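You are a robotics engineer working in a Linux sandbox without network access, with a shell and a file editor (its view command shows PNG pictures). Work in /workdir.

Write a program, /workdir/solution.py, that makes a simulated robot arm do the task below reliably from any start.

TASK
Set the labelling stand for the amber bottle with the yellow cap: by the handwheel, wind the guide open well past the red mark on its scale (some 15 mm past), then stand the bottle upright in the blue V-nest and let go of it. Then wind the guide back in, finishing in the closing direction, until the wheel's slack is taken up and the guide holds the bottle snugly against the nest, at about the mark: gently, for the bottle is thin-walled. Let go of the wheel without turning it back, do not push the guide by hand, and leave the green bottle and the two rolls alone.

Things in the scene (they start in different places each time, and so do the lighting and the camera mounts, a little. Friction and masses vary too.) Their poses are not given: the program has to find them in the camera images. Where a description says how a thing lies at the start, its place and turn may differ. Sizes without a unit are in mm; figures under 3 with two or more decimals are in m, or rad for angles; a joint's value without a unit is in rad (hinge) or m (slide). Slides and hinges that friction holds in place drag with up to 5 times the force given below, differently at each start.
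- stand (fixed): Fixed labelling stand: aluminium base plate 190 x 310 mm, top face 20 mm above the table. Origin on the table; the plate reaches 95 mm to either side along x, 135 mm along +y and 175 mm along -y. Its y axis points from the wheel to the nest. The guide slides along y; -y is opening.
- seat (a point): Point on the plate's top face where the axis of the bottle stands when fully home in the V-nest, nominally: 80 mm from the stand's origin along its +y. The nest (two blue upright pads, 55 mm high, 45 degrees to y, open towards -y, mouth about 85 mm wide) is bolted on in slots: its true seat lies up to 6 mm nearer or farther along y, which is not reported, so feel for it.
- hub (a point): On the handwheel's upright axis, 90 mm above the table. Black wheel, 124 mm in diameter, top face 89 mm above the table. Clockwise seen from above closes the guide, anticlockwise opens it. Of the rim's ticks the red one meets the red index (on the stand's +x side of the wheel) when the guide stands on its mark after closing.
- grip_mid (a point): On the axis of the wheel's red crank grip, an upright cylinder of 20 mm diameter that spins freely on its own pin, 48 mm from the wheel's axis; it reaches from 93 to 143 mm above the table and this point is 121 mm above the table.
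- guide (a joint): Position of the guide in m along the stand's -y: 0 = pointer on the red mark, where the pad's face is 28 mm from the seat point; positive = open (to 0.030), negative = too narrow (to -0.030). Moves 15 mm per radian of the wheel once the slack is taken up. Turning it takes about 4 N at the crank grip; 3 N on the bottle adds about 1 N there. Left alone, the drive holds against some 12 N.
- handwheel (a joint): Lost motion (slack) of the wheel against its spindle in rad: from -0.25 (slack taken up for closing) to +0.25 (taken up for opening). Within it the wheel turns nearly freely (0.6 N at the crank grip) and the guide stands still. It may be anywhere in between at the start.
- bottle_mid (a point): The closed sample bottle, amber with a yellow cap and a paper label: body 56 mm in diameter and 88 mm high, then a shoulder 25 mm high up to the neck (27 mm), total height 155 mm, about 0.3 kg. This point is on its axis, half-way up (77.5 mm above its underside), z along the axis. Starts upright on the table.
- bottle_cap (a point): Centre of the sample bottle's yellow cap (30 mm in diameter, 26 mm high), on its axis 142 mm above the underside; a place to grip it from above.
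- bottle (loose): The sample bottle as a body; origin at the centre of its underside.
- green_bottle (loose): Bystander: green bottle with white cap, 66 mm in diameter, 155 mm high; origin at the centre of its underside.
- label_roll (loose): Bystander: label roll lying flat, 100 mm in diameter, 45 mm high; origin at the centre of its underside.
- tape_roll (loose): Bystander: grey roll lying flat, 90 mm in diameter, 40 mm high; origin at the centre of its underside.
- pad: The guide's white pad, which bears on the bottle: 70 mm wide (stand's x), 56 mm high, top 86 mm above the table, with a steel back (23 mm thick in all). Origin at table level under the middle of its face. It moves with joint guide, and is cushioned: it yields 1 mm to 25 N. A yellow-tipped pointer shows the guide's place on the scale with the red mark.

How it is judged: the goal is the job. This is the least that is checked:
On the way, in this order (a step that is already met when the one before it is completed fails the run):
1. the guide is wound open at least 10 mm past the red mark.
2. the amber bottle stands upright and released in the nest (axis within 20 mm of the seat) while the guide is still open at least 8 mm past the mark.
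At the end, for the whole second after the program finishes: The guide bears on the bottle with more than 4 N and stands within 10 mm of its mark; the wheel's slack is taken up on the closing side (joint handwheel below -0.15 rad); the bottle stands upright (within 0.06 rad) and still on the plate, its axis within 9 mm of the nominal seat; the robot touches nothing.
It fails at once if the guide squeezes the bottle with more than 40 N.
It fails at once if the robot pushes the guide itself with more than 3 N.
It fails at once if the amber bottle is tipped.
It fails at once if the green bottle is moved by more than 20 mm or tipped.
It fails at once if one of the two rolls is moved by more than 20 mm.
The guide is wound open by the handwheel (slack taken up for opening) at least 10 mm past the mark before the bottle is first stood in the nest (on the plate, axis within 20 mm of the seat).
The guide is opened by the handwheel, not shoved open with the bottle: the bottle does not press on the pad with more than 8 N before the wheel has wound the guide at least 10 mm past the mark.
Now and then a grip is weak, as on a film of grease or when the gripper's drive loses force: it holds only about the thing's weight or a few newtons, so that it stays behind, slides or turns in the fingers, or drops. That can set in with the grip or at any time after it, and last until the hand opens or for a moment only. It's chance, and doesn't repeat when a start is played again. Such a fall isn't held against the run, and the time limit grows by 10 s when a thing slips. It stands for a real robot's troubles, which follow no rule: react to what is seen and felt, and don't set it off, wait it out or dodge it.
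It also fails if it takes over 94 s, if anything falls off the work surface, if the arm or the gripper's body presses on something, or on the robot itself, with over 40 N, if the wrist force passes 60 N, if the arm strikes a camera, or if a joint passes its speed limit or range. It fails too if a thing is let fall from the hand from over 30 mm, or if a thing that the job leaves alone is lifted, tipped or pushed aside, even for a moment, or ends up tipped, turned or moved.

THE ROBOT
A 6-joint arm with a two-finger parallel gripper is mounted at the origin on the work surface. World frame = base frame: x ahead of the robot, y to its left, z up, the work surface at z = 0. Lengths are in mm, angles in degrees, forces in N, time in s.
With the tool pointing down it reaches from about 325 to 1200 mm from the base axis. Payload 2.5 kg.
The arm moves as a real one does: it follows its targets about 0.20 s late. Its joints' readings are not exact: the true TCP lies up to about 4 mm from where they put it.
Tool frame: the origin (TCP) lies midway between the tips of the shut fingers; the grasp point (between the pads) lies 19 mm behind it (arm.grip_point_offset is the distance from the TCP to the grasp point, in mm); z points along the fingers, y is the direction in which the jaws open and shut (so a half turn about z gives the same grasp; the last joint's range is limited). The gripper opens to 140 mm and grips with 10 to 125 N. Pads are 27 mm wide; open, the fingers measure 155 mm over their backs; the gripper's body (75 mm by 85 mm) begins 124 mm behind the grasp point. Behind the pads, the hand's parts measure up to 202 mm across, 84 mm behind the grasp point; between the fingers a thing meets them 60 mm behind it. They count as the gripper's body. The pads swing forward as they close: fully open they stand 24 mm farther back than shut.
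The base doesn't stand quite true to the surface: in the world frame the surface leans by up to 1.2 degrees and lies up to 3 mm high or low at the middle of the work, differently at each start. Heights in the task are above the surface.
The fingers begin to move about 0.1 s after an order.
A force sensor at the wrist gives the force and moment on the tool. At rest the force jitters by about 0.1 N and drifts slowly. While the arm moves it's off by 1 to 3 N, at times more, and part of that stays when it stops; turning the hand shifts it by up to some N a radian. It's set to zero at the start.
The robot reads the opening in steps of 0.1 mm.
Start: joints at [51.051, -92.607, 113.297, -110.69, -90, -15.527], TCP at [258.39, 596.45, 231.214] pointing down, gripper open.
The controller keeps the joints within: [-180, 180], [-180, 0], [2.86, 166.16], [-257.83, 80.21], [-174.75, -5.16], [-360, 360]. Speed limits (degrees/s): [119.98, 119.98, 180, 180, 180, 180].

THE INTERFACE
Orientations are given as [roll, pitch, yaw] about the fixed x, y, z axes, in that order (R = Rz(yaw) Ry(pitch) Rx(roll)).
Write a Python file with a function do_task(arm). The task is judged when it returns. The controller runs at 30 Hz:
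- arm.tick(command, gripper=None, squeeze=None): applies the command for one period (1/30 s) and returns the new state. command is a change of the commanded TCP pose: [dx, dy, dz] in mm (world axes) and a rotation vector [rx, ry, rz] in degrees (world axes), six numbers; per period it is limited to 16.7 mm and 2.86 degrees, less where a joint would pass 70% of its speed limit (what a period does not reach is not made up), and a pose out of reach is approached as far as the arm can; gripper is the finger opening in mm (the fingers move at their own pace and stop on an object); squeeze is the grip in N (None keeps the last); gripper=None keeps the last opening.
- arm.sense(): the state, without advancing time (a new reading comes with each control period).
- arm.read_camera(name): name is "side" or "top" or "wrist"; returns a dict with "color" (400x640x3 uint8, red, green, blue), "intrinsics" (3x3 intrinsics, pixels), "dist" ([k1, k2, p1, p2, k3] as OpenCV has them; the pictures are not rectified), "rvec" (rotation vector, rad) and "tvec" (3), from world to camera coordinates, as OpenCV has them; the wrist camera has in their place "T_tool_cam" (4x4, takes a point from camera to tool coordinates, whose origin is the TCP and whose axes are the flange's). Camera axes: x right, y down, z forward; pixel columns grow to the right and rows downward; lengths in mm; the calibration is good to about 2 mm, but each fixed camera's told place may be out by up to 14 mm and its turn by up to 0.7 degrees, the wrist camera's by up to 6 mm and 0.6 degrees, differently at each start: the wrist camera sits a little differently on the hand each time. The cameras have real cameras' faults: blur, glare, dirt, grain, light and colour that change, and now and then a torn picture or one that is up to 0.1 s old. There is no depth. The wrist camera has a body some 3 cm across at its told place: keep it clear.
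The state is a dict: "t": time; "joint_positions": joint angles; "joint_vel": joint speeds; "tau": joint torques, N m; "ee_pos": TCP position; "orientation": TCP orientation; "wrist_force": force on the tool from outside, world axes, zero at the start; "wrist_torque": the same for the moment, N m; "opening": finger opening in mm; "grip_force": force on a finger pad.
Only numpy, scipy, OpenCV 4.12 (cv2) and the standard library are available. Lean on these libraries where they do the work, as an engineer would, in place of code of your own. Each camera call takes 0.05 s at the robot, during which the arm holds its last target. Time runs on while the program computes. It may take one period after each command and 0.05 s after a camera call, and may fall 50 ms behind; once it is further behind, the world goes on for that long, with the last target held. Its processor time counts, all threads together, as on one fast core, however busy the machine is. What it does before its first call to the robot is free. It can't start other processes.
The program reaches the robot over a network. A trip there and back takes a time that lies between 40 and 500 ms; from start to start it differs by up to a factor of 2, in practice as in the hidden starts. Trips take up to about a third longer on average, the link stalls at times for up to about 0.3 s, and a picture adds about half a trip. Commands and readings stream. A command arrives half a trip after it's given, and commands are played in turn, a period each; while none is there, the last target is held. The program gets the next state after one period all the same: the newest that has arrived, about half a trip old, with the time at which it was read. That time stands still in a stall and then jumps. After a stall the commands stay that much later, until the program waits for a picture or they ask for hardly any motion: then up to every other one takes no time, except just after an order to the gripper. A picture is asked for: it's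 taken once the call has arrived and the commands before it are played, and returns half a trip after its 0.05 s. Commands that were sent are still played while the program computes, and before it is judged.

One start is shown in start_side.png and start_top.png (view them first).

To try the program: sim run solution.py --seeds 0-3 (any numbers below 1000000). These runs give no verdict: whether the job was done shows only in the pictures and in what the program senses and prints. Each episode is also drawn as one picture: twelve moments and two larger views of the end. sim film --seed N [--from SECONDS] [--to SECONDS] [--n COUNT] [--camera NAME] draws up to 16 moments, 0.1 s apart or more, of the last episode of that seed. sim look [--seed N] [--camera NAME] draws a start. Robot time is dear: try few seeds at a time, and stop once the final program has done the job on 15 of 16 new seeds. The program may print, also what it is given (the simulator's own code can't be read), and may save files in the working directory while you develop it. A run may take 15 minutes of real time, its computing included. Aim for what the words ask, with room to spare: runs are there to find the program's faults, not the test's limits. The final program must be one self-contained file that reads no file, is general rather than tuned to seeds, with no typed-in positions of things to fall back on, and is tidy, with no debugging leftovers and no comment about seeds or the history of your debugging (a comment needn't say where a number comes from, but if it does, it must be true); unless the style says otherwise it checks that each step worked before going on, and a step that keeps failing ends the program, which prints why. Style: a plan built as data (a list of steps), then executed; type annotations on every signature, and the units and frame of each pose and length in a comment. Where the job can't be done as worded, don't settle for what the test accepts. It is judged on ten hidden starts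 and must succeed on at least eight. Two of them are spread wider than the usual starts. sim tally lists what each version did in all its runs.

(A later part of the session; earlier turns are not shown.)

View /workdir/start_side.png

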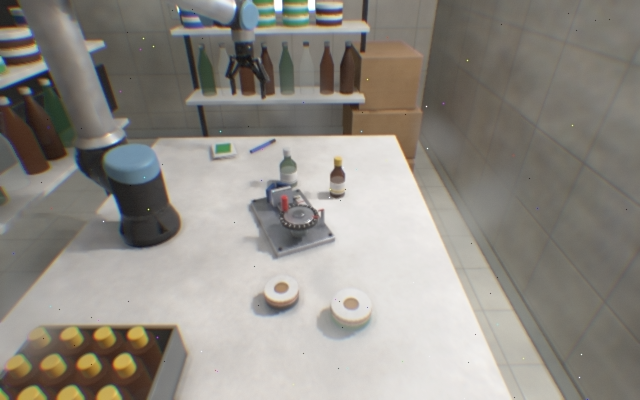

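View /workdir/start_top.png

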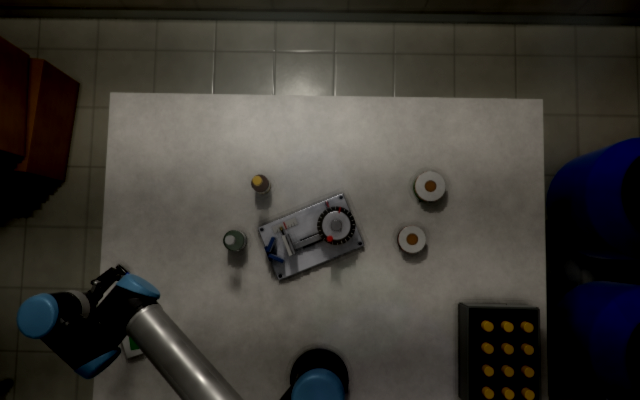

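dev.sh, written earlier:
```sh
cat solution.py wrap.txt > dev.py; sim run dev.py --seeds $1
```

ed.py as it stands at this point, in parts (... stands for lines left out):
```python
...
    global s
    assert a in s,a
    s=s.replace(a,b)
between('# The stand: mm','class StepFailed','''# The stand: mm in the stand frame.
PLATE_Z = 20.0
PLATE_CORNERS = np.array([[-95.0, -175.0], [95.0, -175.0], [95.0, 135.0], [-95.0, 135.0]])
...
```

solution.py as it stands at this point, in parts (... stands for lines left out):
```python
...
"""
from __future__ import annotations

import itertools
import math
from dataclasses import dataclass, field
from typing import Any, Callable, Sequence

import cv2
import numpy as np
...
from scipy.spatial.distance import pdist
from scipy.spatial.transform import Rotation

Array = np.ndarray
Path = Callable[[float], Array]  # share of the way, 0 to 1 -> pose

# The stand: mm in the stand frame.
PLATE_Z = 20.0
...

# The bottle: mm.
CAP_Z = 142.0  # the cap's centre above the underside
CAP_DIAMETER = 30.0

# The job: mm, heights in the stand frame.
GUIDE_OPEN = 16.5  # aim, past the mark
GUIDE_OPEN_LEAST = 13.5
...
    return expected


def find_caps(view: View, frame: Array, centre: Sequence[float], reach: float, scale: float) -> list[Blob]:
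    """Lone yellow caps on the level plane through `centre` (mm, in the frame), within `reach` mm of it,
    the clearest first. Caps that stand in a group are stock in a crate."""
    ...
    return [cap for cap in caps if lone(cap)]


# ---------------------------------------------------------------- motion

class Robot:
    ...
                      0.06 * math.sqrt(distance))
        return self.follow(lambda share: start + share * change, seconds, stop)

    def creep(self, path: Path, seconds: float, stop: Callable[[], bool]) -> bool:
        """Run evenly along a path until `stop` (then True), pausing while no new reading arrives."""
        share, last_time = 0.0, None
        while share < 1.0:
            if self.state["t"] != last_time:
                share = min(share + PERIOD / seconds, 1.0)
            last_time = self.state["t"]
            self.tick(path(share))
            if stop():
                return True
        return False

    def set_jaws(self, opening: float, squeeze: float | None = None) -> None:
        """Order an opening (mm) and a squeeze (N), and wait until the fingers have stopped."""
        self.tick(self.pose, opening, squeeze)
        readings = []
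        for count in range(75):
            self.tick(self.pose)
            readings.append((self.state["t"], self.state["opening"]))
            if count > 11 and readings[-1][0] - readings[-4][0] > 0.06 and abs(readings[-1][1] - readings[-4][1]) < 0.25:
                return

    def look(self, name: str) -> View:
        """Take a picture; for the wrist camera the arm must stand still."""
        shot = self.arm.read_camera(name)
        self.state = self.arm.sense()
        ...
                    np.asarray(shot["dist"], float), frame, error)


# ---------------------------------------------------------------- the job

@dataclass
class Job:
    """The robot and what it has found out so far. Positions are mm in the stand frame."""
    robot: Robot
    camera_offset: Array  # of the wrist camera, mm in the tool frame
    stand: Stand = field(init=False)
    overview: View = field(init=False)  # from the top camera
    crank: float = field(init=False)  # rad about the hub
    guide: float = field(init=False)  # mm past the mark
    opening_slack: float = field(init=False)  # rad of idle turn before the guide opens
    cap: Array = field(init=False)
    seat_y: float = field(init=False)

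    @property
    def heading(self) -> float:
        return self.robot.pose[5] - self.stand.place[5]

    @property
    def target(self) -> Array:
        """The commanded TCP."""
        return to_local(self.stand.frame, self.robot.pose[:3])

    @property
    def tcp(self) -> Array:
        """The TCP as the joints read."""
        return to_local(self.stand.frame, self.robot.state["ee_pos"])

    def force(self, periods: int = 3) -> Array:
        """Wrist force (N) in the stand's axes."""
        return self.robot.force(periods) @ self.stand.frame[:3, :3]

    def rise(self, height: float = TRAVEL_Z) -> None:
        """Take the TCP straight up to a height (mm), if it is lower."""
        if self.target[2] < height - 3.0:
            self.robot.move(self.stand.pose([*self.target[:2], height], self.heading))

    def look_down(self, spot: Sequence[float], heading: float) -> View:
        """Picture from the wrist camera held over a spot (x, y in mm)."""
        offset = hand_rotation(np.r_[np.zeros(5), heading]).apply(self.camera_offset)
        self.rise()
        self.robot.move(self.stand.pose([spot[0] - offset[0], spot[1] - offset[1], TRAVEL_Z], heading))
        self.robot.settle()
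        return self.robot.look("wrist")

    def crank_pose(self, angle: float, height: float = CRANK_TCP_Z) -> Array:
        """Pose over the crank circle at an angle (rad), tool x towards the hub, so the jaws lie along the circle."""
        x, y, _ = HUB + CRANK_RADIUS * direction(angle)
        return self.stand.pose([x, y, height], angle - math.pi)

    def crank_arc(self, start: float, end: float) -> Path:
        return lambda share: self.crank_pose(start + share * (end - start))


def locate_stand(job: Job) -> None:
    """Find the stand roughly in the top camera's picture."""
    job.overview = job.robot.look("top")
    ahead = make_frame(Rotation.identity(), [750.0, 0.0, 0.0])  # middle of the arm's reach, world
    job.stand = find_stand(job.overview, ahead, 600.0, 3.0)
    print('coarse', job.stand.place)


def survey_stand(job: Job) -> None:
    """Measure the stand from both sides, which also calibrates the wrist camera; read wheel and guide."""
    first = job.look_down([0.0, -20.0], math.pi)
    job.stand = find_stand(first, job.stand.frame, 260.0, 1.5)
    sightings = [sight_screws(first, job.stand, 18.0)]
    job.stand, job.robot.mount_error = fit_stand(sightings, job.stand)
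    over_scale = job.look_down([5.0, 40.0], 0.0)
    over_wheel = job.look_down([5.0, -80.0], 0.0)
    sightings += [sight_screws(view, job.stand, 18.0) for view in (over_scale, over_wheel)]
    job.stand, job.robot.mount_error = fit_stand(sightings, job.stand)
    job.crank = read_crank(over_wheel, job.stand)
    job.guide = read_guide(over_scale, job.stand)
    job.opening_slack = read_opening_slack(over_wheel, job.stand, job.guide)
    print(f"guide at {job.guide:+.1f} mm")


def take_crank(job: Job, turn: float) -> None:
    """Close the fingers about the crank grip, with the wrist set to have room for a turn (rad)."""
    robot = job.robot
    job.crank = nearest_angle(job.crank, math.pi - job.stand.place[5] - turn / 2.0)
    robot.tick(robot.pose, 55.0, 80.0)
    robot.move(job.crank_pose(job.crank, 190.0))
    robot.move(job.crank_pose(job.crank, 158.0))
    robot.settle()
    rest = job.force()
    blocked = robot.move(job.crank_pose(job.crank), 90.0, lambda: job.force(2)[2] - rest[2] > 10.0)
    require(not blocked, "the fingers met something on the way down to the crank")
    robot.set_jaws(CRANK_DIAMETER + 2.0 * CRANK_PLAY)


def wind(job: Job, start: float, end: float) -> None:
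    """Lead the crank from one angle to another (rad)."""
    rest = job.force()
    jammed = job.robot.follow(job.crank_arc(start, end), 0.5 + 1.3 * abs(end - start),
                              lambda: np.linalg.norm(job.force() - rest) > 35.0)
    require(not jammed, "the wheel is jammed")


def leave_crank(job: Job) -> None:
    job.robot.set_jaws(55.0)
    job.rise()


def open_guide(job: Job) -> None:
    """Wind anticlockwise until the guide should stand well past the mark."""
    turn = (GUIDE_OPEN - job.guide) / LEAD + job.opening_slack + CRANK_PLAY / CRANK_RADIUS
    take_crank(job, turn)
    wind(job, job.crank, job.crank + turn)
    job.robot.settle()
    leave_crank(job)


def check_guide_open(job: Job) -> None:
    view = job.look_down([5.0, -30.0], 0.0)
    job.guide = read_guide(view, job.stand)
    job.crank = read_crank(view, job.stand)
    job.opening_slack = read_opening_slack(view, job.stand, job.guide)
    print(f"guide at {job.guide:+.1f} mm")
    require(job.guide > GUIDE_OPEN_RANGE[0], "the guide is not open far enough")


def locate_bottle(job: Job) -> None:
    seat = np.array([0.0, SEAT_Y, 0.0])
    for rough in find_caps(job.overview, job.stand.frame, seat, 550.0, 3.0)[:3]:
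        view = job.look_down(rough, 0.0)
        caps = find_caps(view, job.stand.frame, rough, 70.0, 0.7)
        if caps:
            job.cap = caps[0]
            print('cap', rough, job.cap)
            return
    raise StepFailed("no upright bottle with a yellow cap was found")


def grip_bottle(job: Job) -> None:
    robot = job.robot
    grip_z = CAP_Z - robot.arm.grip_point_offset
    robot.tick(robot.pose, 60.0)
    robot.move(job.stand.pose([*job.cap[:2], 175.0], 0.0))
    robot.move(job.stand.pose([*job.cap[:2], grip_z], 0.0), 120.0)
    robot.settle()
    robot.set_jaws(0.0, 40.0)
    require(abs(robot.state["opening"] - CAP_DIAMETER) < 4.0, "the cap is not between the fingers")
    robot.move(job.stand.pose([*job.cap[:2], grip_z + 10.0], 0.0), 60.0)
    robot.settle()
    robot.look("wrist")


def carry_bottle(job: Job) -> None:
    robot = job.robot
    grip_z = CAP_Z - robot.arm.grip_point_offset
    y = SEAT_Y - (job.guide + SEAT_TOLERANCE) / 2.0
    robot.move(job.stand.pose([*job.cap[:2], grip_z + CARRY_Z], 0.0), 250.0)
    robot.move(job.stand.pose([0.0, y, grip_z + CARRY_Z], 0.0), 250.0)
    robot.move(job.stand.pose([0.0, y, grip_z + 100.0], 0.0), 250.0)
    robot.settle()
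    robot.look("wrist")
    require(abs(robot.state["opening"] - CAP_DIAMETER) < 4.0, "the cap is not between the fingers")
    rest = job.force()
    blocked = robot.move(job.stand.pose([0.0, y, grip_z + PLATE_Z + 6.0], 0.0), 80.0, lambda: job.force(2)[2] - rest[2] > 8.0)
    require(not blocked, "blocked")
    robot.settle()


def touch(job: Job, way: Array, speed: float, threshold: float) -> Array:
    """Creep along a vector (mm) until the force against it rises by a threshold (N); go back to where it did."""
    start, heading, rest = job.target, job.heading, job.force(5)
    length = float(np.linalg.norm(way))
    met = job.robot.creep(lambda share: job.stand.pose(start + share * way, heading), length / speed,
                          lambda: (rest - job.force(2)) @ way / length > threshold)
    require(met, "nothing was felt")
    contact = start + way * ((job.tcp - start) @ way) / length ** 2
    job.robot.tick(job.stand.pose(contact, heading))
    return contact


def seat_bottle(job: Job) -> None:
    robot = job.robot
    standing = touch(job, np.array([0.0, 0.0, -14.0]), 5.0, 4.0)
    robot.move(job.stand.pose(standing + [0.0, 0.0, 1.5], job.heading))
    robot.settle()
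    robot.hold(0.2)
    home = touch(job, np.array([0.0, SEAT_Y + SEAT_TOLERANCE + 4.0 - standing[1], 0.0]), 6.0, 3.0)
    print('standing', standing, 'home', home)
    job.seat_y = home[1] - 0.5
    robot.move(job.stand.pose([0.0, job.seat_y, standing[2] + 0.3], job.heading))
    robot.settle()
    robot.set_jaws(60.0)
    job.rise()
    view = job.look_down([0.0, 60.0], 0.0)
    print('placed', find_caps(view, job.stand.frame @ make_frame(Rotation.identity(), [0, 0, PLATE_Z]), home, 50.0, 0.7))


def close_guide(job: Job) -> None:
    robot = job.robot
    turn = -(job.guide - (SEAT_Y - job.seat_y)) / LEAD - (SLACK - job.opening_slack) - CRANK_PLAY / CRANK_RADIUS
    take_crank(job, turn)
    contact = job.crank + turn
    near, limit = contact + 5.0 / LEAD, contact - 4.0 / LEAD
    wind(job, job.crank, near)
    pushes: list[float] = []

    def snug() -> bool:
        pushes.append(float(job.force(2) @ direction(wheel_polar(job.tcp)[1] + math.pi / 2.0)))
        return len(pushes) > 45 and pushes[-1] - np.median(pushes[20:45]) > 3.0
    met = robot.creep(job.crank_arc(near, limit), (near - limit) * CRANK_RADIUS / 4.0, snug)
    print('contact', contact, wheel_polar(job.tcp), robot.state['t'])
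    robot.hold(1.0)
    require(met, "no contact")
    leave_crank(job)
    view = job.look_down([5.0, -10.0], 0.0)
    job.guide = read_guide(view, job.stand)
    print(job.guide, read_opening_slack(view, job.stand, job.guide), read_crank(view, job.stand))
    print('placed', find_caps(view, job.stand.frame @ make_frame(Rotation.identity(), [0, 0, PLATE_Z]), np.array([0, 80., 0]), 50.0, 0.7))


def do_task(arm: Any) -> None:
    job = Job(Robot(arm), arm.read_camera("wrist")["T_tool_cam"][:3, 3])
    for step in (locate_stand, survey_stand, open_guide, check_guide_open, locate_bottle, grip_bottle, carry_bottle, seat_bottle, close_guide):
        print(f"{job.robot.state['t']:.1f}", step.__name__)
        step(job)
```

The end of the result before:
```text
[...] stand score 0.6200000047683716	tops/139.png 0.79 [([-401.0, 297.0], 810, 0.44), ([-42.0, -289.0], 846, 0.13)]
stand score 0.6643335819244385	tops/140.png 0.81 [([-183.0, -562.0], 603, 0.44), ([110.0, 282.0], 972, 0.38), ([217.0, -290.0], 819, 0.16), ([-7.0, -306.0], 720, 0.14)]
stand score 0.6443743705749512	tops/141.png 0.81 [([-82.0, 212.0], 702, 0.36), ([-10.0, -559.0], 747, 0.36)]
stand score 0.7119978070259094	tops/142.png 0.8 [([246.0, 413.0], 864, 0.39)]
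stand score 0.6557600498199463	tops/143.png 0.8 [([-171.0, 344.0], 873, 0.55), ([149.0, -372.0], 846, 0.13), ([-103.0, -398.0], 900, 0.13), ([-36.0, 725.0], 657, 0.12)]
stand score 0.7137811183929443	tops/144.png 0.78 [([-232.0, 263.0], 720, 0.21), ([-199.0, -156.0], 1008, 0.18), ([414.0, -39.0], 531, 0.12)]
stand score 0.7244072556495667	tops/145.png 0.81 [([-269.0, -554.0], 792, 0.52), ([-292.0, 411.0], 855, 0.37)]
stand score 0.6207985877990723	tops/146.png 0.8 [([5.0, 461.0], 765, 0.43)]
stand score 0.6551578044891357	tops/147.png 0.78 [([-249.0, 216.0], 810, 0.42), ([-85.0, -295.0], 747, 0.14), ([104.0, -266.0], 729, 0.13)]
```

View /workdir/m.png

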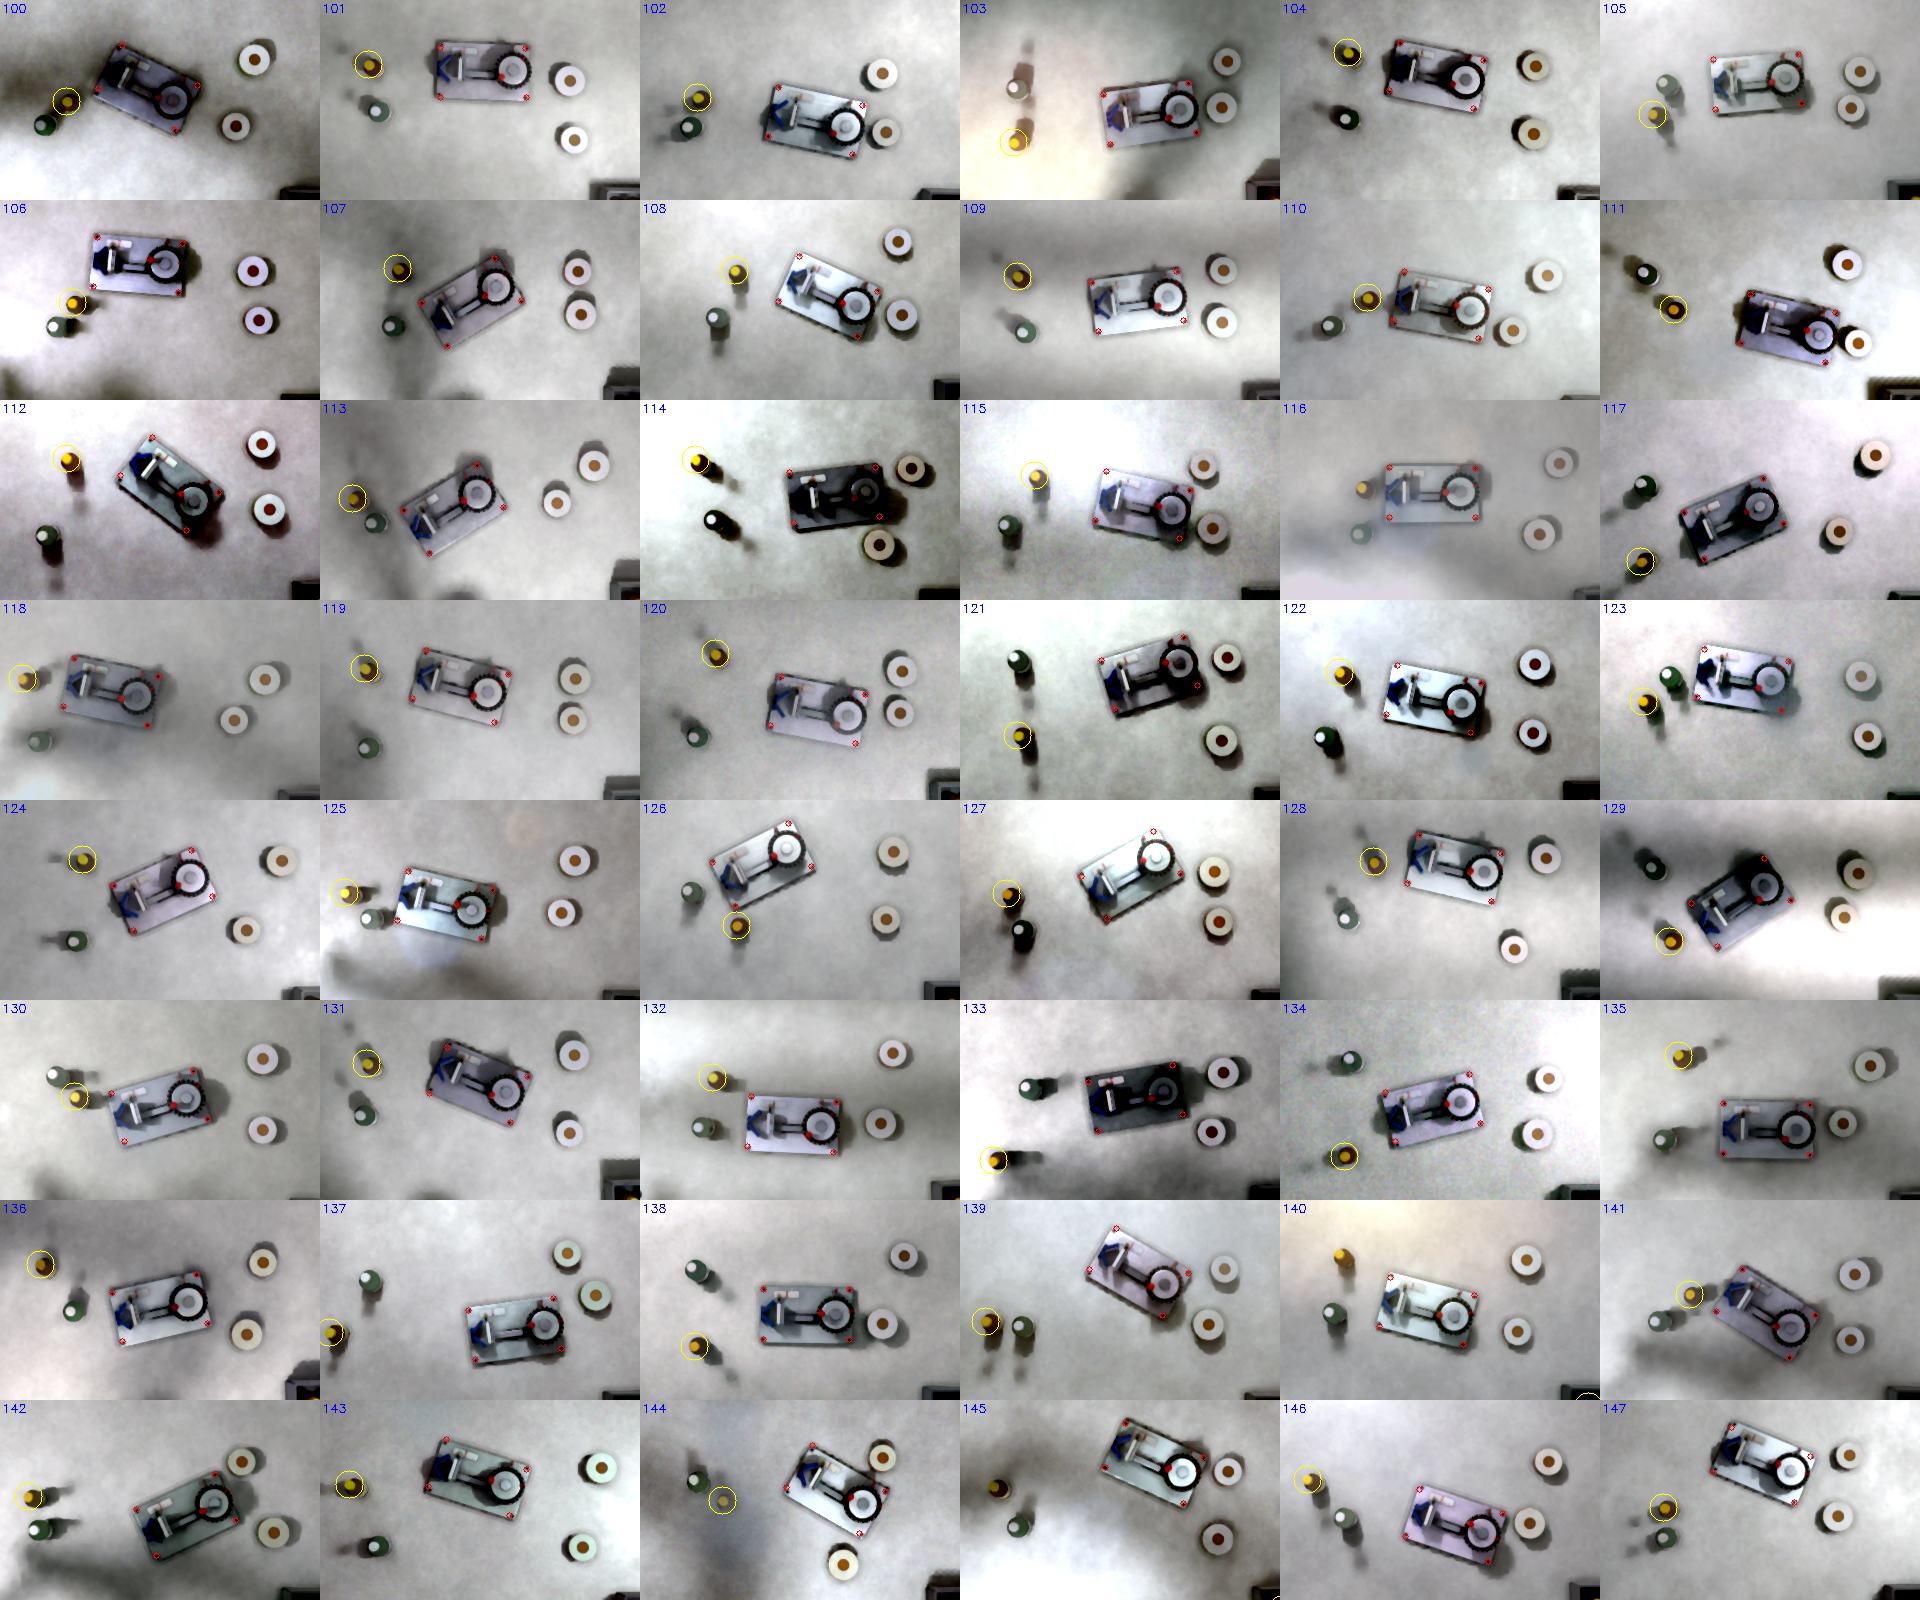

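```bash
cd /workdir; cat > ed2.py <<'E'
exec(open('ed.py').read().split("between('# The stand")[0])
between('def find_caps','# ---------------------------------------------------------------- motion','''def find_caps(view: View, frame: Array, centre: Sequence[float], reach: float, scale: float) -> list[Array]:
    """Lone yellow caps (mm, in the frame) on the level plane through `centre` and within `reach` mm of it,
    the clearest first. Caps that stand in a group are stock in a crate."""
    group_radius = 150.0
    blobs = view.plan_view(frame, centre, reach + group_radius, scale).blobs(yellowness, least_width=12.0)
    caps = [blob for blob in blobs if 250.0 < blob.area < 1800.0 and blob.strength > 0.12]

    def lone(cap: Blob) -> bool:
        return sum(other.strength > 0.7 * cap.strength and np.linalg.norm(other.centre - cap.centre) < group_radius
                   for other in caps) < 3
    return [cap.centre for cap in caps if lone(cap) and np.linalg.norm(cap.centre - centre) < reach]


''')
between('    def creep(','    def look(','''    def creep(self, path: Path, seconds: float, stop: Callable[[], bool]) -> bool:
        """Run evenly along a path until `stop` (then True), slowing down whenever the readings fall behind."""
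        share = 0.0
        while share < 1.0:
            behind = np.linalg.norm(self.pose[:3] - self.state["ee_pos"]) > CREEP_LEAD
            share = min(share + (0.2 if behind else 1.0) * PERIOD / seconds, 1.0)
            self.tick(path(share))
            if stop():
                return True
        return False

    def set_jaws(self, opening: float, squeeze: float | None = None) -> None:
        """Order an opening (mm) and a squeeze (N), and wait until the fingers are there or have met something."""
        first = still = self.state
        self.tick(self.pose, opening, squeeze)
        for _ in range(60):
            self.tick(self.pose)
            if abs(self.state["opening"] - still["opening"]) > 0.15:
                still = self.state
            started = abs(still["opening"] - first["opening"]) > 2.0 or abs(still["opening"] - opening) < 2.0
            if started and self.state["t"] - still["t"] > 0.12:
                return

''')
between('# ---------------------------------------------------------------- the job',None,'''# ---------------------------------------------------------------- the job

@dataclass
class Job:
    """The robot and what it has found out so far. Positions are mm in the stand frame."""
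    robot: Robot
    camera_offset: Array  # of the wrist camera, mm in the tool frame
    stand: Stand = field(init=False)
    overview: View = field(init=False)  # from the top camera
    crank: float = field(init=False)  # rad about the hub
    guide: float = field(init=False)  # mm past the mark
    slack: float = SLACK / 2.0  # rad, see read_slack
    drag: float = field(init=False)  # N at the crank that it takes to move the guide
    bottle: Array = field(init=False)  # centre of its underside where it last stood
    last_held: Array | None = None  # the TCP when the bottle was last in the hand
    cap_in_hand: Array = field(init=False)  # mm in the tool frame, just after gripping
    seated: bool = False
    seat_range: tuple[float, float] = (SEAT[1] - SEAT_TOLERANCE, SEAT[1] + SEAT_TOLERANCE)  # of the true seat's y

    @property
    def heading(self) -> float:
        return self.robot.pose[5] - self.stand.place[5]

    @property
    def target(self) -> Array:
        """The commanded TCP."""
        return to_local(self.stand.frame, self.robot.pose[:3])

    @property
    def tcp(self) -> Array:
        """The TCP as the joints read."""
        return to_local(self.stand.frame, self.robot.state["ee_pos"])

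    @property
    def holding(self) -> bool:
        return abs(self.robot.state["opening"] - CAP_DIAMETER) < 4.0

    @property
    def crank_push(self) -> float:
        """Force (N) on the crank grip: one pad bears it, and the gripper reports the mean of the two."""
        return 2.0 * self.robot.state["grip_force"]

    def force(self, periods: int = 3) -> Array:
        """Wrist force (N) in the stand's axes."""
        return self.robot.force(periods) @ self.stand.frame[:3, :3]

    def go(self, tcp: Sequence[float], speed: float = MAX_SPEED, stop: Callable[[], bool] | None = None) -> bool:
        """Move the TCP straight to a point at a top speed (mm/s), heading kept. True if `stop` cut it short."""
        return self.robot.move(self.stand.pose(tcp, self.heading), speed, stop)

    def rise(self) -> None:
        """Take the TCP straight up to travelling height, if it is lower."""
        if self.target[2] < TRAVEL_Z - 10.0:
            self.go([*self.target[:2], TRAVEL_Z])

    def descend(self, height: float, speed: float) -> bool:
        """Take the TCP straight down to a height (mm) at a top speed (mm/s). False if something is in the way."""
        rest = self.force()
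        blocked = self.go([*self.target[:2], height], speed, lambda: self.force(2)[2] - rest[2] > 7.0)
        if blocked:
            self.go(self.tcp + [0.0, 0.0, 3.0])
        return not blocked

    def feel(self, way: Sequence[float]) -> Array | None:
        """Creep along a vector (mm) until something resists, and stay there. The TCP then, or None."""
        self.robot.settle()
        start, heading, rest = self.target, self.heading, self.force()
        length = float(np.linalg.norm(way))
        unit = np.asarray(way) / length
        if not self.robot.creep(lambda share: self.stand.pose(start + share * length * unit, heading), length / 5.5,
                                lambda: (rest - self.force(2)) @ unit > 3.0):
            return None
        contact = start + unit * ((self.tcp - start) @ unit)
        self.robot.tick(self.stand.pose(contact, heading))
        return contact

    def look_down(self, spot: Sequence[float], heading: float = 0.0) -> View:
        """Picture from the wrist camera held over a spot (x, y in mm), the hand at a heading (rad)."""
        heading = nearest_angle(heading, 0.8 - self.stand.place[5])  # well inside the last joint's range
        offset = hand_rotation(np.r_[np.zeros(5), heading]).apply(self.camera_offset)
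        self.rise()
        self.robot.move(self.stand.pose([spot[0] - offset[0], spot[1] - offset[1], TRAVEL_Z], heading))
        self.robot.settle()
        return self.robot.look("wrist")

    def inspect(self, spot: Sequence[float], read: Callable[[View], Result], heading: float = 0.0) -> Result:
        """Read a picture taken over a spot (x, y in mm); if glare or dirt spoils it, one from a little aside."""
        for shift in ([0.0, 0.0], [15.0, 25.0]):
            with contextlib.suppress(StepFailed):
                return read(self.look_down(np.add(spot[:2], shift), heading))
        return read(self.look_down(np.add(spot[:2], [-10.0, -25.0]), heading))

    def crank_pose(self, angle: float, height: float = CRANK_TCP_Z) -> Array:
        """Pose on the crank circle at an angle (rad) and height (mm), with the jaws' travel along the circle."""
        x, y, _ = HUB + CRANK_RADIUS * direction(angle)
        return self.stand.pose([x, y, height], angle - math.pi)

    def crank_arc(self, start: float, end: float) -> Path:
        """Path of the hand from one crank angle (rad) to another."""
        return lambda share: self.crank_pose(start + share * (end - start))


# ---- the stand and its wheel

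def locate_stand(job: Job) -> None:
    job.overview = job.robot.look("top")
    within_reach = make_frame(Rotation.identity(), [750.0, 0.0, 0.0])  # middle of the arm's reach ahead, world
    job.stand = find_stand(job.overview, within_reach, 560.0, 4.0)


def survey_stand(job: Job) -> None:
    """Measure the stand with the hand turned both ways, which also calibrates the wrist camera."""
    def first_sight(view: View) -> Sighting:
        job.stand = find_stand(view, job.stand.frame, 220.0, 2.5)
        return sight_screws(view, job.stand, 20.0)

    def sight(view: View) -> Sighting:
        return sight_screws(view, job.stand, 20.0)

    sightings = [job.inspect([0.0, -20.0], first_sight, math.pi)]
    require(math.cos(job.heading) < -0.7, "the stand does not lie as the top camera showed it")
    job.stand, job.robot.mount_error = fit_stand(sightings, job.stand)
    sightings += [job.inspect([5.0, y], sight) for y in (40.0, -70.0)]
    job.stand, job.robot.mount_error = fit_stand(sightings, job.stand)


def read_stand(job: Job, view: View) -> None:
    job.guide = read_guide(view, job.stand)
    job.crank = read_crank(view, job.stand)
    job.slack = read_slack(view, job.stand, job.guide, job.slack)


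def read_wheel_and_guide(job: Job) -> None:
    job.inspect([5.0, -55.0], lambda view: read_stand(job, view))
    print(f"  guide {job.guide:+.1f} mm past the mark, wheel {job.slack:.2f} rad from the closing side of its slack")


def take_crank(job: Job, turn: float) -> None:
    """Close the fingers about the crank grip, with the wrist set to have room for a turn (rad)."""
    robot = job.robot
    job.crank = nearest_angle(job.crank, math.pi - job.stand.place[5] - turn / 2.0)
    robot.tick(robot.pose, JAWS_CLEAR, 80.0)
    robot.move(job.crank_pose(job.crank, TRAVEL_Z - 30.0))
    robot.move(job.crank_pose(job.crank, 158.0))
    robot.settle()
    require(job.descend(CRANK_TCP_Z, 90.0), "the fingers met something on the way down to the crank")
    robot.set_jaws(CRANK_DIAMETER + 2.0 * CRANK_PLAY)


def wind(job: Job, end: float, limit: float) -> list[float]:
    """Lead the crank to an angle (rad), unless that takes more than `limit` N. The pushes (N) on the way."""
    pushes = []

    def too_hard() -> bool:
        pushes.append(job.crank_push)
        return np.median(pushes[-3:]) > limit
    if job.robot.follow(job.crank_arc(job.crank, end), 0.5 + 1.25 * abs(end - job.crank), too_hard):
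        job.robot.move(job.crank_pose(nearest_angle(wheel_polar(job.tcp)[1], end)))
        raise StepFailed("the wheel turns too hard")
    job.crank = end
    job.robot.settle()
    return pushes


def let_go(job: Job) -> None:
    job.robot.settle()
    job.robot.set_jaws(JAWS_CLEAR)
    job.rise()


def open_guide(job: Job) -> None:
    """Wind anticlockwise through the slack and on until the guide should stand well past the mark."""
    turn = max(GUIDE_OPEN - job.guide, 2.0) / LEAD + SLACK - job.slack + CRANK_PLAY / CRANK_RADIUS
    take_crank(job, turn)
    job.drag = float(np.median(wind(job, job.crank + turn, 32.0)[-12:]))
    print('drag', job.drag)
    require(job.drag > 1.0, "the crank was not felt between the fingers")
    job.slack = SLACK
    let_go(job)


def check_guide_open(job: Job) -> None:
    read_wheel_and_guide(job)
    require(job.guide > GUIDE_OPEN_LEAST, "the guide is not open far enough")


def close_guide(job: Job) -> None:
    """Wind clockwise to just short of the bottle, then creep on until the crank gets heavier."""
    robot = job.robot
    idle = job.slack + CRANK_PLAY / CRANK_RADIUS
    nearest, farthest = (-idle - (job.guide - (SEAT[1] - y)) / LEAD for y in job.seat_range)
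    take_crank(job, farthest)
    short_of, beyond = job.crank + min(nearest + 3.0 / LEAD, 0.0), job.crank + min(farthest, -idle) - 5.0 / LEAD
    pushes = wind(job, short_of, job.drag + 4.0)
    drag = float(np.clip(np.median(pushes[-6:]), job.drag - 0.6, job.drag + 0.6))
    for trigger in (SNUG_TRIGGER, SNUG_RANGE[0] + 0.5):
        start = nearest_angle(wheel_polar(job.target)[1], beyond)
        met = robot.creep(job.crank_arc(start, beyond), max(start - beyond, 0.01) * CRANK_RADIUS / 4.0,
                          lambda: job.crank_push > drag + trigger)
        require(met, "the guide did not meet the bottle")
        robot.settle()
        robot.hold(0.2)
        if job.crank_push - drag > SNUG_RANGE[0]:
            break
    snug = job.crank_push - drag
    print(f"  about {snug * CRANK_RADIUS / LEAD:.0f} N on the bottle", drag, short_of - wheel_polar(job.tcp)[1])
    require(SNUG_RANGE[0] < snug < SNUG_RANGE[1], "the guide is not snug on the bottle")
    job.slack = 0.0
    let_go(job)


def check_result(job: Job) -> None:
    def read(view: View) -> Array:
        read_stand(job, view)
        return read_bottle(job, view, SEAT, 30.0)
    bottle = job.inspect([5.0, 10.0], read)
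    print(f"  guide {job.guide:+.1f} mm past the mark, wheel {job.slack:.2f} rad from the closing side of its slack,"
          f" bottle at ({bottle[0]:.1f}, {bottle[1]:.1f}) mm")
    require(abs(job.guide) < 9.0, "the guide is not at its mark")
    require(job.slack < 0.17, "the wheel's slack is not taken up for closing")
    require(abs(bottle[0]) < 5.0 and abs(bottle[1] + job.guide - SEAT[1]) < 5.0, "the bottle is not against the guide")


def free_crank(job: Job) -> None:
    """After a failure at the wheel: let go, and see how things stand."""
    let_go(job)
    read_wheel_and_guide(job)


# ---- the bottle

def floor_under(spot: Array) -> float:
    """Height (mm) of the plate or the table at a spot (mm, stand frame)."""
    on_plate = np.all((PLATE_CORNERS[0] < spot[:2]) & (spot[:2] < PLATE_CORNERS[2]))
    return PLATE_Z if on_plate else 0.0


def read_bottle(job: Job, view: View, near: Array, reach: float) -> Array:
    """Centre of the underside (mm) of the bottle, taken to be upright within `reach` mm of a spot."""
    for _ in range(2):  # the second pass knows whether it stands on the plate
        caps = find_caps(view, job.stand.frame, [near[0], near[1], floor_under(near) + CAP_Z], reach, 1.0)
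        require(bool(caps), "the bottle's yellow cap is not in the picture")
        near = caps[0]
    return near - [0.0, 0.0, CAP_Z]


def grip_point(bottle: Array, lift: float = 0.0) -> Array:
    """TCP (mm) for holding a bottle that stands at a point by its cap, raised by `lift` mm."""
    return bottle + [0.0, 0.0, CAP_GRIP_Z + lift]


def locate_bottle(job: Job) -> None:
    """Look over the likely places; a second picture from aside shows whether the cap is at its upright height."""
    spots = find_caps(job.overview, job.stand.frame, [*SEAT[:2], CAP_Z], 620.0, 3.0)[:2]
    if job.last_held is not None:
        spots = [job.last_held, job.bottle]
    job.robot.tick(job.robot.pose, JAWS_CLEAR)
    for spot in spots:
        with contextlib.suppress(StepFailed):
            view = job.look_down(spot)
            bottle = read_bottle(job, view, spot, 200.0)
            if np.linalg.norm((bottle - spot)[:2]) > 40.0:
                bottle = read_bottle(job, job.look_down(bottle), bottle, 100.0)
            job.go(grip_point(bottle, 65.0))
            job.robot.settle()
            job.bottle = bottle
            print('bottle', spot, bottle, read_bottle(job, job.robot.look("wrist"), bottle, 60.0))
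            read_bottle(job, job.robot.look("wrist"), bottle, 4.0)
            job.seated = np.linalg.norm(bottle - SEAT) < 20.0
            return
    raise StepFailed("no upright bottle with a yellow cap was found")


def cap_in_hand(job: Job) -> Array:
    """Where the cap appears (mm, tool frame) on the plane through its centre as it is meant to be held."""
    view = job.robot.look("wrist")
    caps = find_caps(view, job.robot.tool_frame, [0.0, 0.0, CAP_GRIP_Z - CAP_Z], 25.0, 0.7)
    require(job.holding and bool(caps), "the bottle is not in the hand")
    return caps[0]


def slip(job: Job) -> float:
    """How far (mm) the cap has slid down the fingers; the camera looks from aside, so it appears to shift."""
    shift = (cap_in_hand(job) - job.cap_in_hand)[0]
    depth = CAP_GRIP_Z - CAP_Z - job.camera_offset[2]
    print('slip', shift, job.robot.state['grip_force'])
    return shift * depth / (job.camera_offset[0] - shift)


def grip_bottle(job: Job) -> None:
    require(job.descend(grip_point(job.bottle)[2], 110.0), "the fingers met something on the way down to the cap")
    job.robot.settle()
    job.robot.set_jaws(0.0, CAP_SQUEEZE)
    job.last_held = job.tcp
    job.cap_in_hand = cap_in_hand(job)


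def carry(job: Job, tcp: Array) -> None:
    """Move the bottle gently, and stop if it leaves the fingers."""
    def lost() -> bool:
        if job.holding:
            job.last_held = job.tcp
        return not job.holding
    require(not job.go(tcp, 260.0, lost), "the bottle slipped out of the fingers")


def lift_bottle(job: Job) -> None:
    """Raise it a little and see that it comes along, then up to carrying height."""
    for tcp in (grip_point(job.bottle, 10.0), grip_point(job.bottle, CARRY_Z - job.bottle[2])):
        carry(job, tcp)
        job.robot.settle()
        require(abs(slip(job)) < 4.0, "the bottle slides in the fingers")
        require(job.robot.state["grip_force"] > 0.5 * CAP_SQUEEZE, "the grip is weak")


def set_down(job: Job, spot: Array) -> Array:
    """Lower the bottle, which hangs over a spot (mm), until it stands. The TCP then."""
    job.robot.settle()
    hang = max(slip(job), 0.0)
    above = 5.0 + 1.2 * hang
    if job.target[2] > grip_point(spot, above)[2]:
        require(job.descend(grip_point(spot, above)[2], 90.0), "the bottle met something on the way down")
    require(job.holding, "the bottle slipped out of the fingers")
    standing = job.feel([0.0, 0.0, grip_point(spot, -6.0)[2] - job.target[2]])
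    require(standing is not None, "the bottle was not felt to touch down")
    return standing


def place_bottle(job: Job) -> None:
    """Stand it midway between the open guide and the nearest place where the nest can be."""
    spot = SEAT - [0.0, (job.guide + SEAT_TOLERANCE) / 2.0, 0.0]
    carry(job, grip_point(spot, CARRY_Z - PLATE_Z))
    carry(job, grip_point(spot, 100.0))
    standing = set_down(job, spot)
    print('standing', standing)
    job.bottle = spot


def seat_bottle(job: Job) -> None:
    """Slide it, just off the plate, into the V until the nest is felt; stand it there and let go."""
    standing = job.target
    job.go(standing + [0.0, 0.0, 1.5])
    home = job.feel([0.0, SEAT[1] + SEAT_TOLERANCE + 4.0 - standing[1], 0.0])
    require(home is not None and job.holding, "the nest was not felt")
    print(f"  seat felt {home[1] - SEAT[1]:+.1f} mm from its nominal place")
    job.go([home[0], home[1] - 0.7, standing[2] + 0.3])
    job.bottle = np.array([home[0], home[1], PLATE_Z])
    job.seat_range = (home[1] - 1.0, job.seat_range[1])
    let_go(job)


def check_bottle_seated(job: Job) -> None:
    bottle = job.inspect([0.0, 60.0], lambda view: read_bottle(job, view, SEAT, 40.0))
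    print('placed', bottle)
    require(np.linalg.norm(bottle - SEAT) < 20.0, "the bottle does not stand in the nest")
    job.seated = True


def free_bottle(job: Job) -> None:
    """After a failure with the bottle: if it is still in the hand, stand it where it last stood. Let go."""
    job.robot.settle()
    with contextlib.suppress(StepFailed):
        if job.holding and job.target[2] > grip_point(job.bottle, 3.0)[2]:
            if np.linalg.norm((job.target - job.bottle)[:2]) > 20.0:
                carry(job, np.r_[job.target[:2], CAP_GRIP_Z + CARRY_Z])
                carry(job, grip_point(job.bottle, CARRY_Z - job.bottle[2]))
            set_down(job, job.bottle)
    let_go(job)


# ---------------------------------------------------------------- the plan

@dataclass(frozen=True)
class Step:
    name: str
    act: Callable[[Job], None]  # raises StepFailed if it did not work
    recover: Callable[[Job], None] | None = None  # run after a failure
    retry_from: str | None = None  # the step to go back to after a failure; this one if None
    needed: Callable[[Job], bool] | None = None  # always if None
    tries: int = 3


def not_seated(job: Job) -> bool:
    return not job.seated


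PLAN = [
    Step("find the stand", locate_stand),
    Step("survey the stand", survey_stand),
    Step("read wheel and guide", read_wheel_and_guide),
    Step("wind the guide open", open_guide, free_crank),
    Step("check the opening", check_guide_open, retry_from="wind the guide open"),
    Step("find the bottle", locate_bottle, tries=2),
    Step("grip the cap", grip_bottle, free_bottle, "find the bottle", not_seated),
    Step("lift the bottle", lift_bottle, free_bottle, "find the bottle", not_seated),
    Step("stand it before the nest", place_bottle, free_bottle, "find the bottle", not_seated),
    Step("slide it home", seat_bottle, free_bottle, "find the bottle", not_seated),
    Step("check the bottle", check_bottle_seated, retry_from="find the bottle"),
    Step("wind the guide snug", close_guide, free_crank, tries=2),
    Step("check the result", check_result, retry_from="wind the guide snug", tries=2),
]


def execute(plan: list[Step], job: Job) -> None:
    """Run the steps in order, going back after a failure; give up on a step that keeps failing."""
    names = [step.name for step in plan]
    failures: Counter[str] = Counter()
    index = 0
    while index < len(plan):
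        step = plan[index]
        try:
            if step.needed is None or step.needed(job):
                print(f"{job.robot.state['t']:5.1f} s  {step.name}")
                step.act(job)
            index += 1
        except StepFailed as failure:
            print(f"  failed: {failure}")
            failures[step.name] += 1
            if step.recover is not None:
                step.recover(job)
            require(failures[step.name] < step.tries, f"'{step.name}' keeps failing: {failure}")
            index = names.index(step.retry_from or step.name)


def do_task(arm: Any) -> None:
    job = Job(Robot(arm), np.asarray(arm.read_camera("wrist")["T_tool_cam"])[:3, 3])
    try:
        execute(PLAN, job)
    except StepFailed as failure:
        print(f"Stopped: {failure}")
    else:
        print(f"Done after {job.robot.state['t']:.1f} s")
''')
rep('import itertools\n','import contextlib\nimport itertools\n')
rep('from dataclasses','from collections import Counter\nfrom dataclasses')
rep('Callable, Sequence\n','Callable, Sequence, TypeVar\n')
rep('Array = np.ndarray\n','Array = np.ndarray\nResult = TypeVar("Result")\n')
rep('CAP_DIAMETER = 30.0\n','CAP_DIAMETER = 30.0\nCAP_GRIP_Z = 120.0  # the TCP above the underside, with the pads over the whole cap\n')
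open('solution.py','w').write(s)
E
python3 ed2.py; sh dev.sh 2-5
```

```text
seed 2: ran (61.44 s, 1.57 s of it while the program computed)
  peaks (forces smoothed over 0.04 s; joint_speed as a share of its limit): {'wrist_N': 8.52, 'joint_speed': 0.53}
  printed:
      0.0 s  find the stand
    stand score 0.6759166717529297
      0.2 s  survey the stand
    stand score 0.44448789954185486
    fit [620.327, -39.5487, -0.1582, 0.0202, -0.0088, 0.0802, -0.0001, 0.0249, -0.1135, 0.0016, -0.0026, -0.0006] 0.11422586899017197
    fit [615.74, -41.9512, -0.5961, 0.0201, -0.0039, 0.0961, -1.1887, -3.6561, -1.1249, 0.0029, -0.0003, -0.0173] 0.19868862891724734
     10.9 s  read wheel and guide
    pointer Blob(centre=array([60.94214876, 69.94628099, 35.        ]), area=30.25, strength=0.10799616575241089)
    crank 49.8 1.745 330.74999999999994 0.3177114725112915
    tick 50.6 0.439 119.0 0.29769569635391235
      guide -23.9 mm past the mark, wheel 0.44 rad from the closing side of its slack
     11.7 s  wind the guide open
    drag 4.028133675456047
     21.4 s  check the opening
    pointer Blob(centre=array([60.83547009, 30.84401709, 35.        ]), area=58.5, strength=0.12495139241218567)
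    crank 48.3 -1.803 491.9599999999999 0.3282022178173065
    tick 52.7 0.587 114.25 0.29033541679382324
      guide +15.2 mm past the mark, wheel 0.50 rad from the closing side of its slack
     23.6 s  find the bottle
    bottle [ 16.46511628 344.90697674 142.        ] [  4.31874145 337.86730506   0.        ] [  4.20897797 338.31645329   0.        ]
     27.3 s  grip the cap
     29.2 s  lift the bottle
    slip -0.4205357142857338 24.53874260187149
    slip -1.0062500000000227 24.549007415771484
     32.1 s  stand it before the nest
    slip -4.829476703755233 24.558705389499664
    standing [-4.25573650e-14  6.94220085e+01  1.41609638e+02]
     38.2 s  slide it home
      seat felt +3.7 mm from its nominal place
     43.5 s  check the bottle
    placed [-0.85927157 84.34583032 20.        ]
     44.9 s  wind the guide snug
      about 12 N on the bottle 3.9930103719234467 0.33016462640900546
     58.7 s  check the result
    pointer Blob(centre=array([60.58375635, 50.67258883, 35.        ]), area=49.25, strength=0.14594632387161255)
    crank 49.1 2.689 508.61999999999995 0.31684166193008423
    tick 51.4 0.125 117.25 0.2996308505535126
      guide -4.7 mm past the mark, wheel 0.12 rad from the closing side of its slack, bottle at (-0.4, 86.4) mm
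    Done after 60.0 s
    log 64106
seed 3: ran (68.86 s, 1.69 s of it while the program computed)
  peaks (forces smoothed over 0.04 s; joint_speed as a share of its limit): {'wrist_N': 8.74, 'joint_speed': 0.53}
  printed:
      0.0 s  find the stand
    stand score 0.6512659788131714
      0.2 s  survey the stand
    stand score 0.4866545498371124
    fit [610.3062, -58.7073, 1.5279, 0.0028, -0.0165, -0.015, -0.0001, -0.236, 1.0886, 0.0024, -0.0006, -0.0001] 0.07754697862295759
    fit [609.203, -57.5813, 1.2093, 0.0099, -0.0151, -0.004, -0.723, -0.8389, 0.7255, 0.0024, 0.0059, -0.0103] 0.22358201260758312
     11.1 s  read wheel and guide
    pointer Blob(centre=array([60.80769231, 62.33653846, 35.        ]), area=65.0, strength=0.14928431808948517)
    crank 48.9 1.921 350.34999999999997 0.37267306447029114
    tick 51.6 0.109 117.5 0.3484784960746765
      guide -16.3 mm past the mark, wheel 0.11 rad from the closing side of its slack
     11.9 s  wind the guide open
    drag 4.033603146672249
     21.2 s  check the opening
    pointer Blob(centre=array([60.90625   , 29.66992188, 35.        ]), area=64.0, strength=0.15452012419700623)
    crank 48.9 -1.785 508.61999999999995 0.3762250244617462
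    tick 52.7 0.513 119.5 0.3343147337436676
      guide +16.3 mm past the mark, wheel 0.50 rad from the closing side of its slack
     23.4 s  find the bottle
    bottle [-58.17241379 262.79310345 142.        ] [-57.98400299 272.63349287   0.        ] [-58.78838002 272.47464272   0.        ]
     26.8 s  grip the cap
     28.7 s  lift the bottle
    slip 3.1894170544928784 9.397753179073334
      failed: the bottle slides in the fingers
    slip 3.279355668985687 9.407160580158234
     34.3 s  find the bottle
    bottle [-58.12598375 272.61232793 120.74468377] [-58.02092572 272.75732251   0.        ] [-58.67003534 273.06294191   0.        ]
     36.8 s  grip the cap
     38.7 s  lift the bottle
    slip -0.08946948913907704 24.545307755470276
    slip 0.06557757020806321 24.55376386642456
     41.6 s  stand it before the nest
    slip -0.49590962640522207 24.560121595859528
    standing [-7.04669394e-14  6.88349609e+01  1.41401711e+02]
     47.5 s  slide it home
      seat felt -0.3 mm from its nominal place
     52.1 s  check the bottle
    placed [-0.83641376 79.91003935 20.        ]
     53.2 s  wind the guide snug
      about 11 N on the bottle 3.9951328933238983 0.289133471786144
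     66.1 s  check the result
    pointer Blob(centre=array([60.67137097, 45.91532258, 35.        ]), area=62.0, strength=0.1678805649280548)
    crank 48.6 2.928 560.0699999999999 0.381081759929657
    tick 55.0 0.031 155.0 0.3466322124004364
      guide +0.1 mm past the mark, wheel 0.03 rad from the closing side of its slack, bottle at (-0.5, 81.9) mm
    Done after 67.4 s
    log 93668
seed 4: ran (85.88 s, 1.68 s of it while the program computed)
  peaks (forces smoothed over 0.04 s; joint_speed as a share of its limit): {'wrist_N': 8.85, 'joint_speed': 0.56}
  printed:
      0.0 s  find the stand
    stand score 0.6559142470359802
      0.2 s  survey the stand
    stand score 0.4872487783432007
    fit [574.6748, 32.2308, -0.2113, -0.0016, 0.0087, -0.163, 0.0001, 0.0334, -0.1515, -0.0014, 0.0005, 0.0001] 0.14537470511549003
    fit [573.1978, 32.7062, -0.278, 0.0023, 0.0138, -0.1553, -0.6311, 0.1869, -0.1692, 0.002, 0.0039, -0.0071] 0.15407783111055842
     10.7 s  read wheel and guide
    pointer Blob(centre=array([59.90520446, 59.93494424, 35.        ]), area=67.25, strength=0.16592681407928467)
    crank 49.6 2.285 324.86999999999995 0.3424060046672821
    tick 50.9 0.276 114.5 0.30845826864242554
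      guide -13.9 mm past the mark, wheel 0.28 rad from the closing side of its slack
     11.6 s  wind the guide open
    drag 4.018882513046265
     19.9 s  check the opening
    pointer Blob(centre=array([60.51956522, 29.14347826, 35.        ]), area=57.5, strength=0.1521417647600174)
    crank 52.7 -1.757 342.99999999999994 0.334207683801651
    tick 52.6 0.533 117.5 0.316433846950531
      guide +16.9 mm past the mark, wheel 0.50 rad from the closing side of its slack
     22.2 s  find the bottle
    bottle [ 46.98876404 204.17977528 142.        ] [ 55.41757111 199.71525046   0.        ] [ 53.03460465 200.091207     0.        ]
     25.5 s  grip the cap
     27.4 s  lift the bottle
    slip 2.452483233015471 28.313405513763428
      failed: the bottle slides in the fingers
    slip 2.549761313246023 28.313037157058716
     33.0 s  find the bottle
    bottle [ 55.22640985 199.67877448 120.38515268] [ 55.09749179 200.01131855   0.        ] [ 53.37480194 200.20167218   0.        ]
     35.5 s  grip the cap
     37.7 s  lift the bottle
    slip 0.04557107279404704 24.571265280246735
    slip 2.5042786940212522 28.50577175617218
      failed: the bottle slides in the fingers
    slip 2.4525049191051096 28.50544184446335
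     48.7 s  find the bottle
    bottle [ 55.50328816 200.11895952 273.43690124] [ 55.14191615 200.3902258    0.        ] [ 53.5073153  200.51890879   0.        ]
     51.2 s  grip the cap
     53.1 s  lift the bottle
    slip -0.16611230302319768 24.57440882921219
    slip -0.10318654959178275 24.58025425672531
     56.1 s  stand it before the nest
    slip -0.016463186406696195 24.584537744522095
    standing [4.46113428e-15 6.85717391e+01 1.40213713e+02]
     61.9 s  slide it home
      seat felt -0.6 mm from its nominal place
     66.6 s  check the bottle
    placed [-0.63813282 79.63540054 20.        ]
     67.8 s  wind the guide snug
      about 13 N on the bottle 4.034569635987282 0.3215562879573248
     83.0 s  check the result
    pointer Blob(centre=array([60.16465863, 45.92570281, 35.        ]), area=62.25, strength=0.15349948406219482)
    crank 50.2 3.028 327.31999999999994 0.3322778344154358
    tick 55.0 0.01 151.0 0.31449759006500244
      guide +0.1 mm past the mark, wheel 0.01 rad from the closing side of its slack, bottle at (-0.6, 80.9) mm
    Done after 84.4 s
    log 45436
seed 5: ran (60.24 s, 1.63 s of it while the program computed)
  peaks (forces smoothed over 0.04 s; joint_speed as a share of its limit): {'wrist_N': 8.57, 'joint_speed': 0.57}
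  printed:
      0.0 s  find the stand
    stand score 0.645068883895874
      0.2 s  survey the stand
    stand score 0.4798222780227661
    fit [489.9183, -26.0001, -1.7652, 0.0118, -0.0055, 0.0337, 0.0002, 0.2706, -1.2546, 0.001, -0.0017, -0.0004] 0.07150664890089539
    fit [493.4924, -27.7694, -1.611, 0.0208, -0.0041, 0.0526, -2.4193, 3.1286, -0.5692, -0.0012, 0.0048, -0.0195] 0.13611361277101358
     10.8 s  read wheel and guide
    pointer Blob(centre=array([60.58214286, 72.51607143, 35.        ]), area=70.0, strength=0.1792672872543335)
    crank 49.0 1.667 340.05999999999995 0.3836188316345215
    tick 51.2 0.57 119.25 0.35302627086639404
      guide -26.5 mm past the mark, wheel 0.50 rad from the closing side of its slack
     11.5 s  wind the guide open
    drag 4.017414450645447
     21.5 s  check the opening
    pointer Blob(centre=array([60.67407407, 29.46481481, 35.        ]), area=67.5, strength=0.17828857898712158)
    crank 48.3 -1.753 514.4999999999999 0.36617887020111084
    tick 52.6 0.52 115.5 0.3596152067184448
      guide +16.5 mm past the mark, wheel 0.50 rad from the closing side of its slack
     23.9 s  find the bottle
    bottle [ 42.         329.11538462 142.        ] [ 39.60225853 328.34944859   0.        ] [ 37.36291877 328.24215836   0.        ]
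     27.4 s  grip the cap
     29.3 s  lift the bottle
    slip -0.05765590414193866 24.544983208179474
    slip -1.09388796882277 24.54961985349655
     32.2 s  stand it before the nest
    slip -0.5408492217551384 24.56372380256653
    standing [-2.88848708e-14  6.87324074e+01  1.40821529e+02]
     38.6 s  slide it home
      seat felt -0.6 mm from its nominal place
     43.0 s  check the bottle
    placed [ 0.96548851 79.82187739 20.        ]
     44.1 s  wind the guide snug
      about 11 N on the bottle 3.996206223964691 0.3264286496050346
     57.5 s  check the result
    pointer Blob(centre=array([60.69305019, 45.78957529, 35.        ]), area=64.75, strength=0.17531856894493103)
    crank 48.0 2.921 520.3799999999999 0.30357444286346436
    tick 55.4 0.028 150.5 0.3709692358970642
      guide +0.2 mm past the mark, wheel 0.03 rad from the closing side of its slack, bottle at (0.8, 81.8) mm
    Done after 58.8 s
    log 44345
seed 2 drawn, picture: /workdir/pics/film_7_2.png
seed 3 drawn, picture: /workdir/pics/film_7_3.png
seed 4 drawn, picture: /workdir/pics/film_7_4.png
seed 5 drawn, picture: /workdir/pics/film_7_5.png
4 run
```

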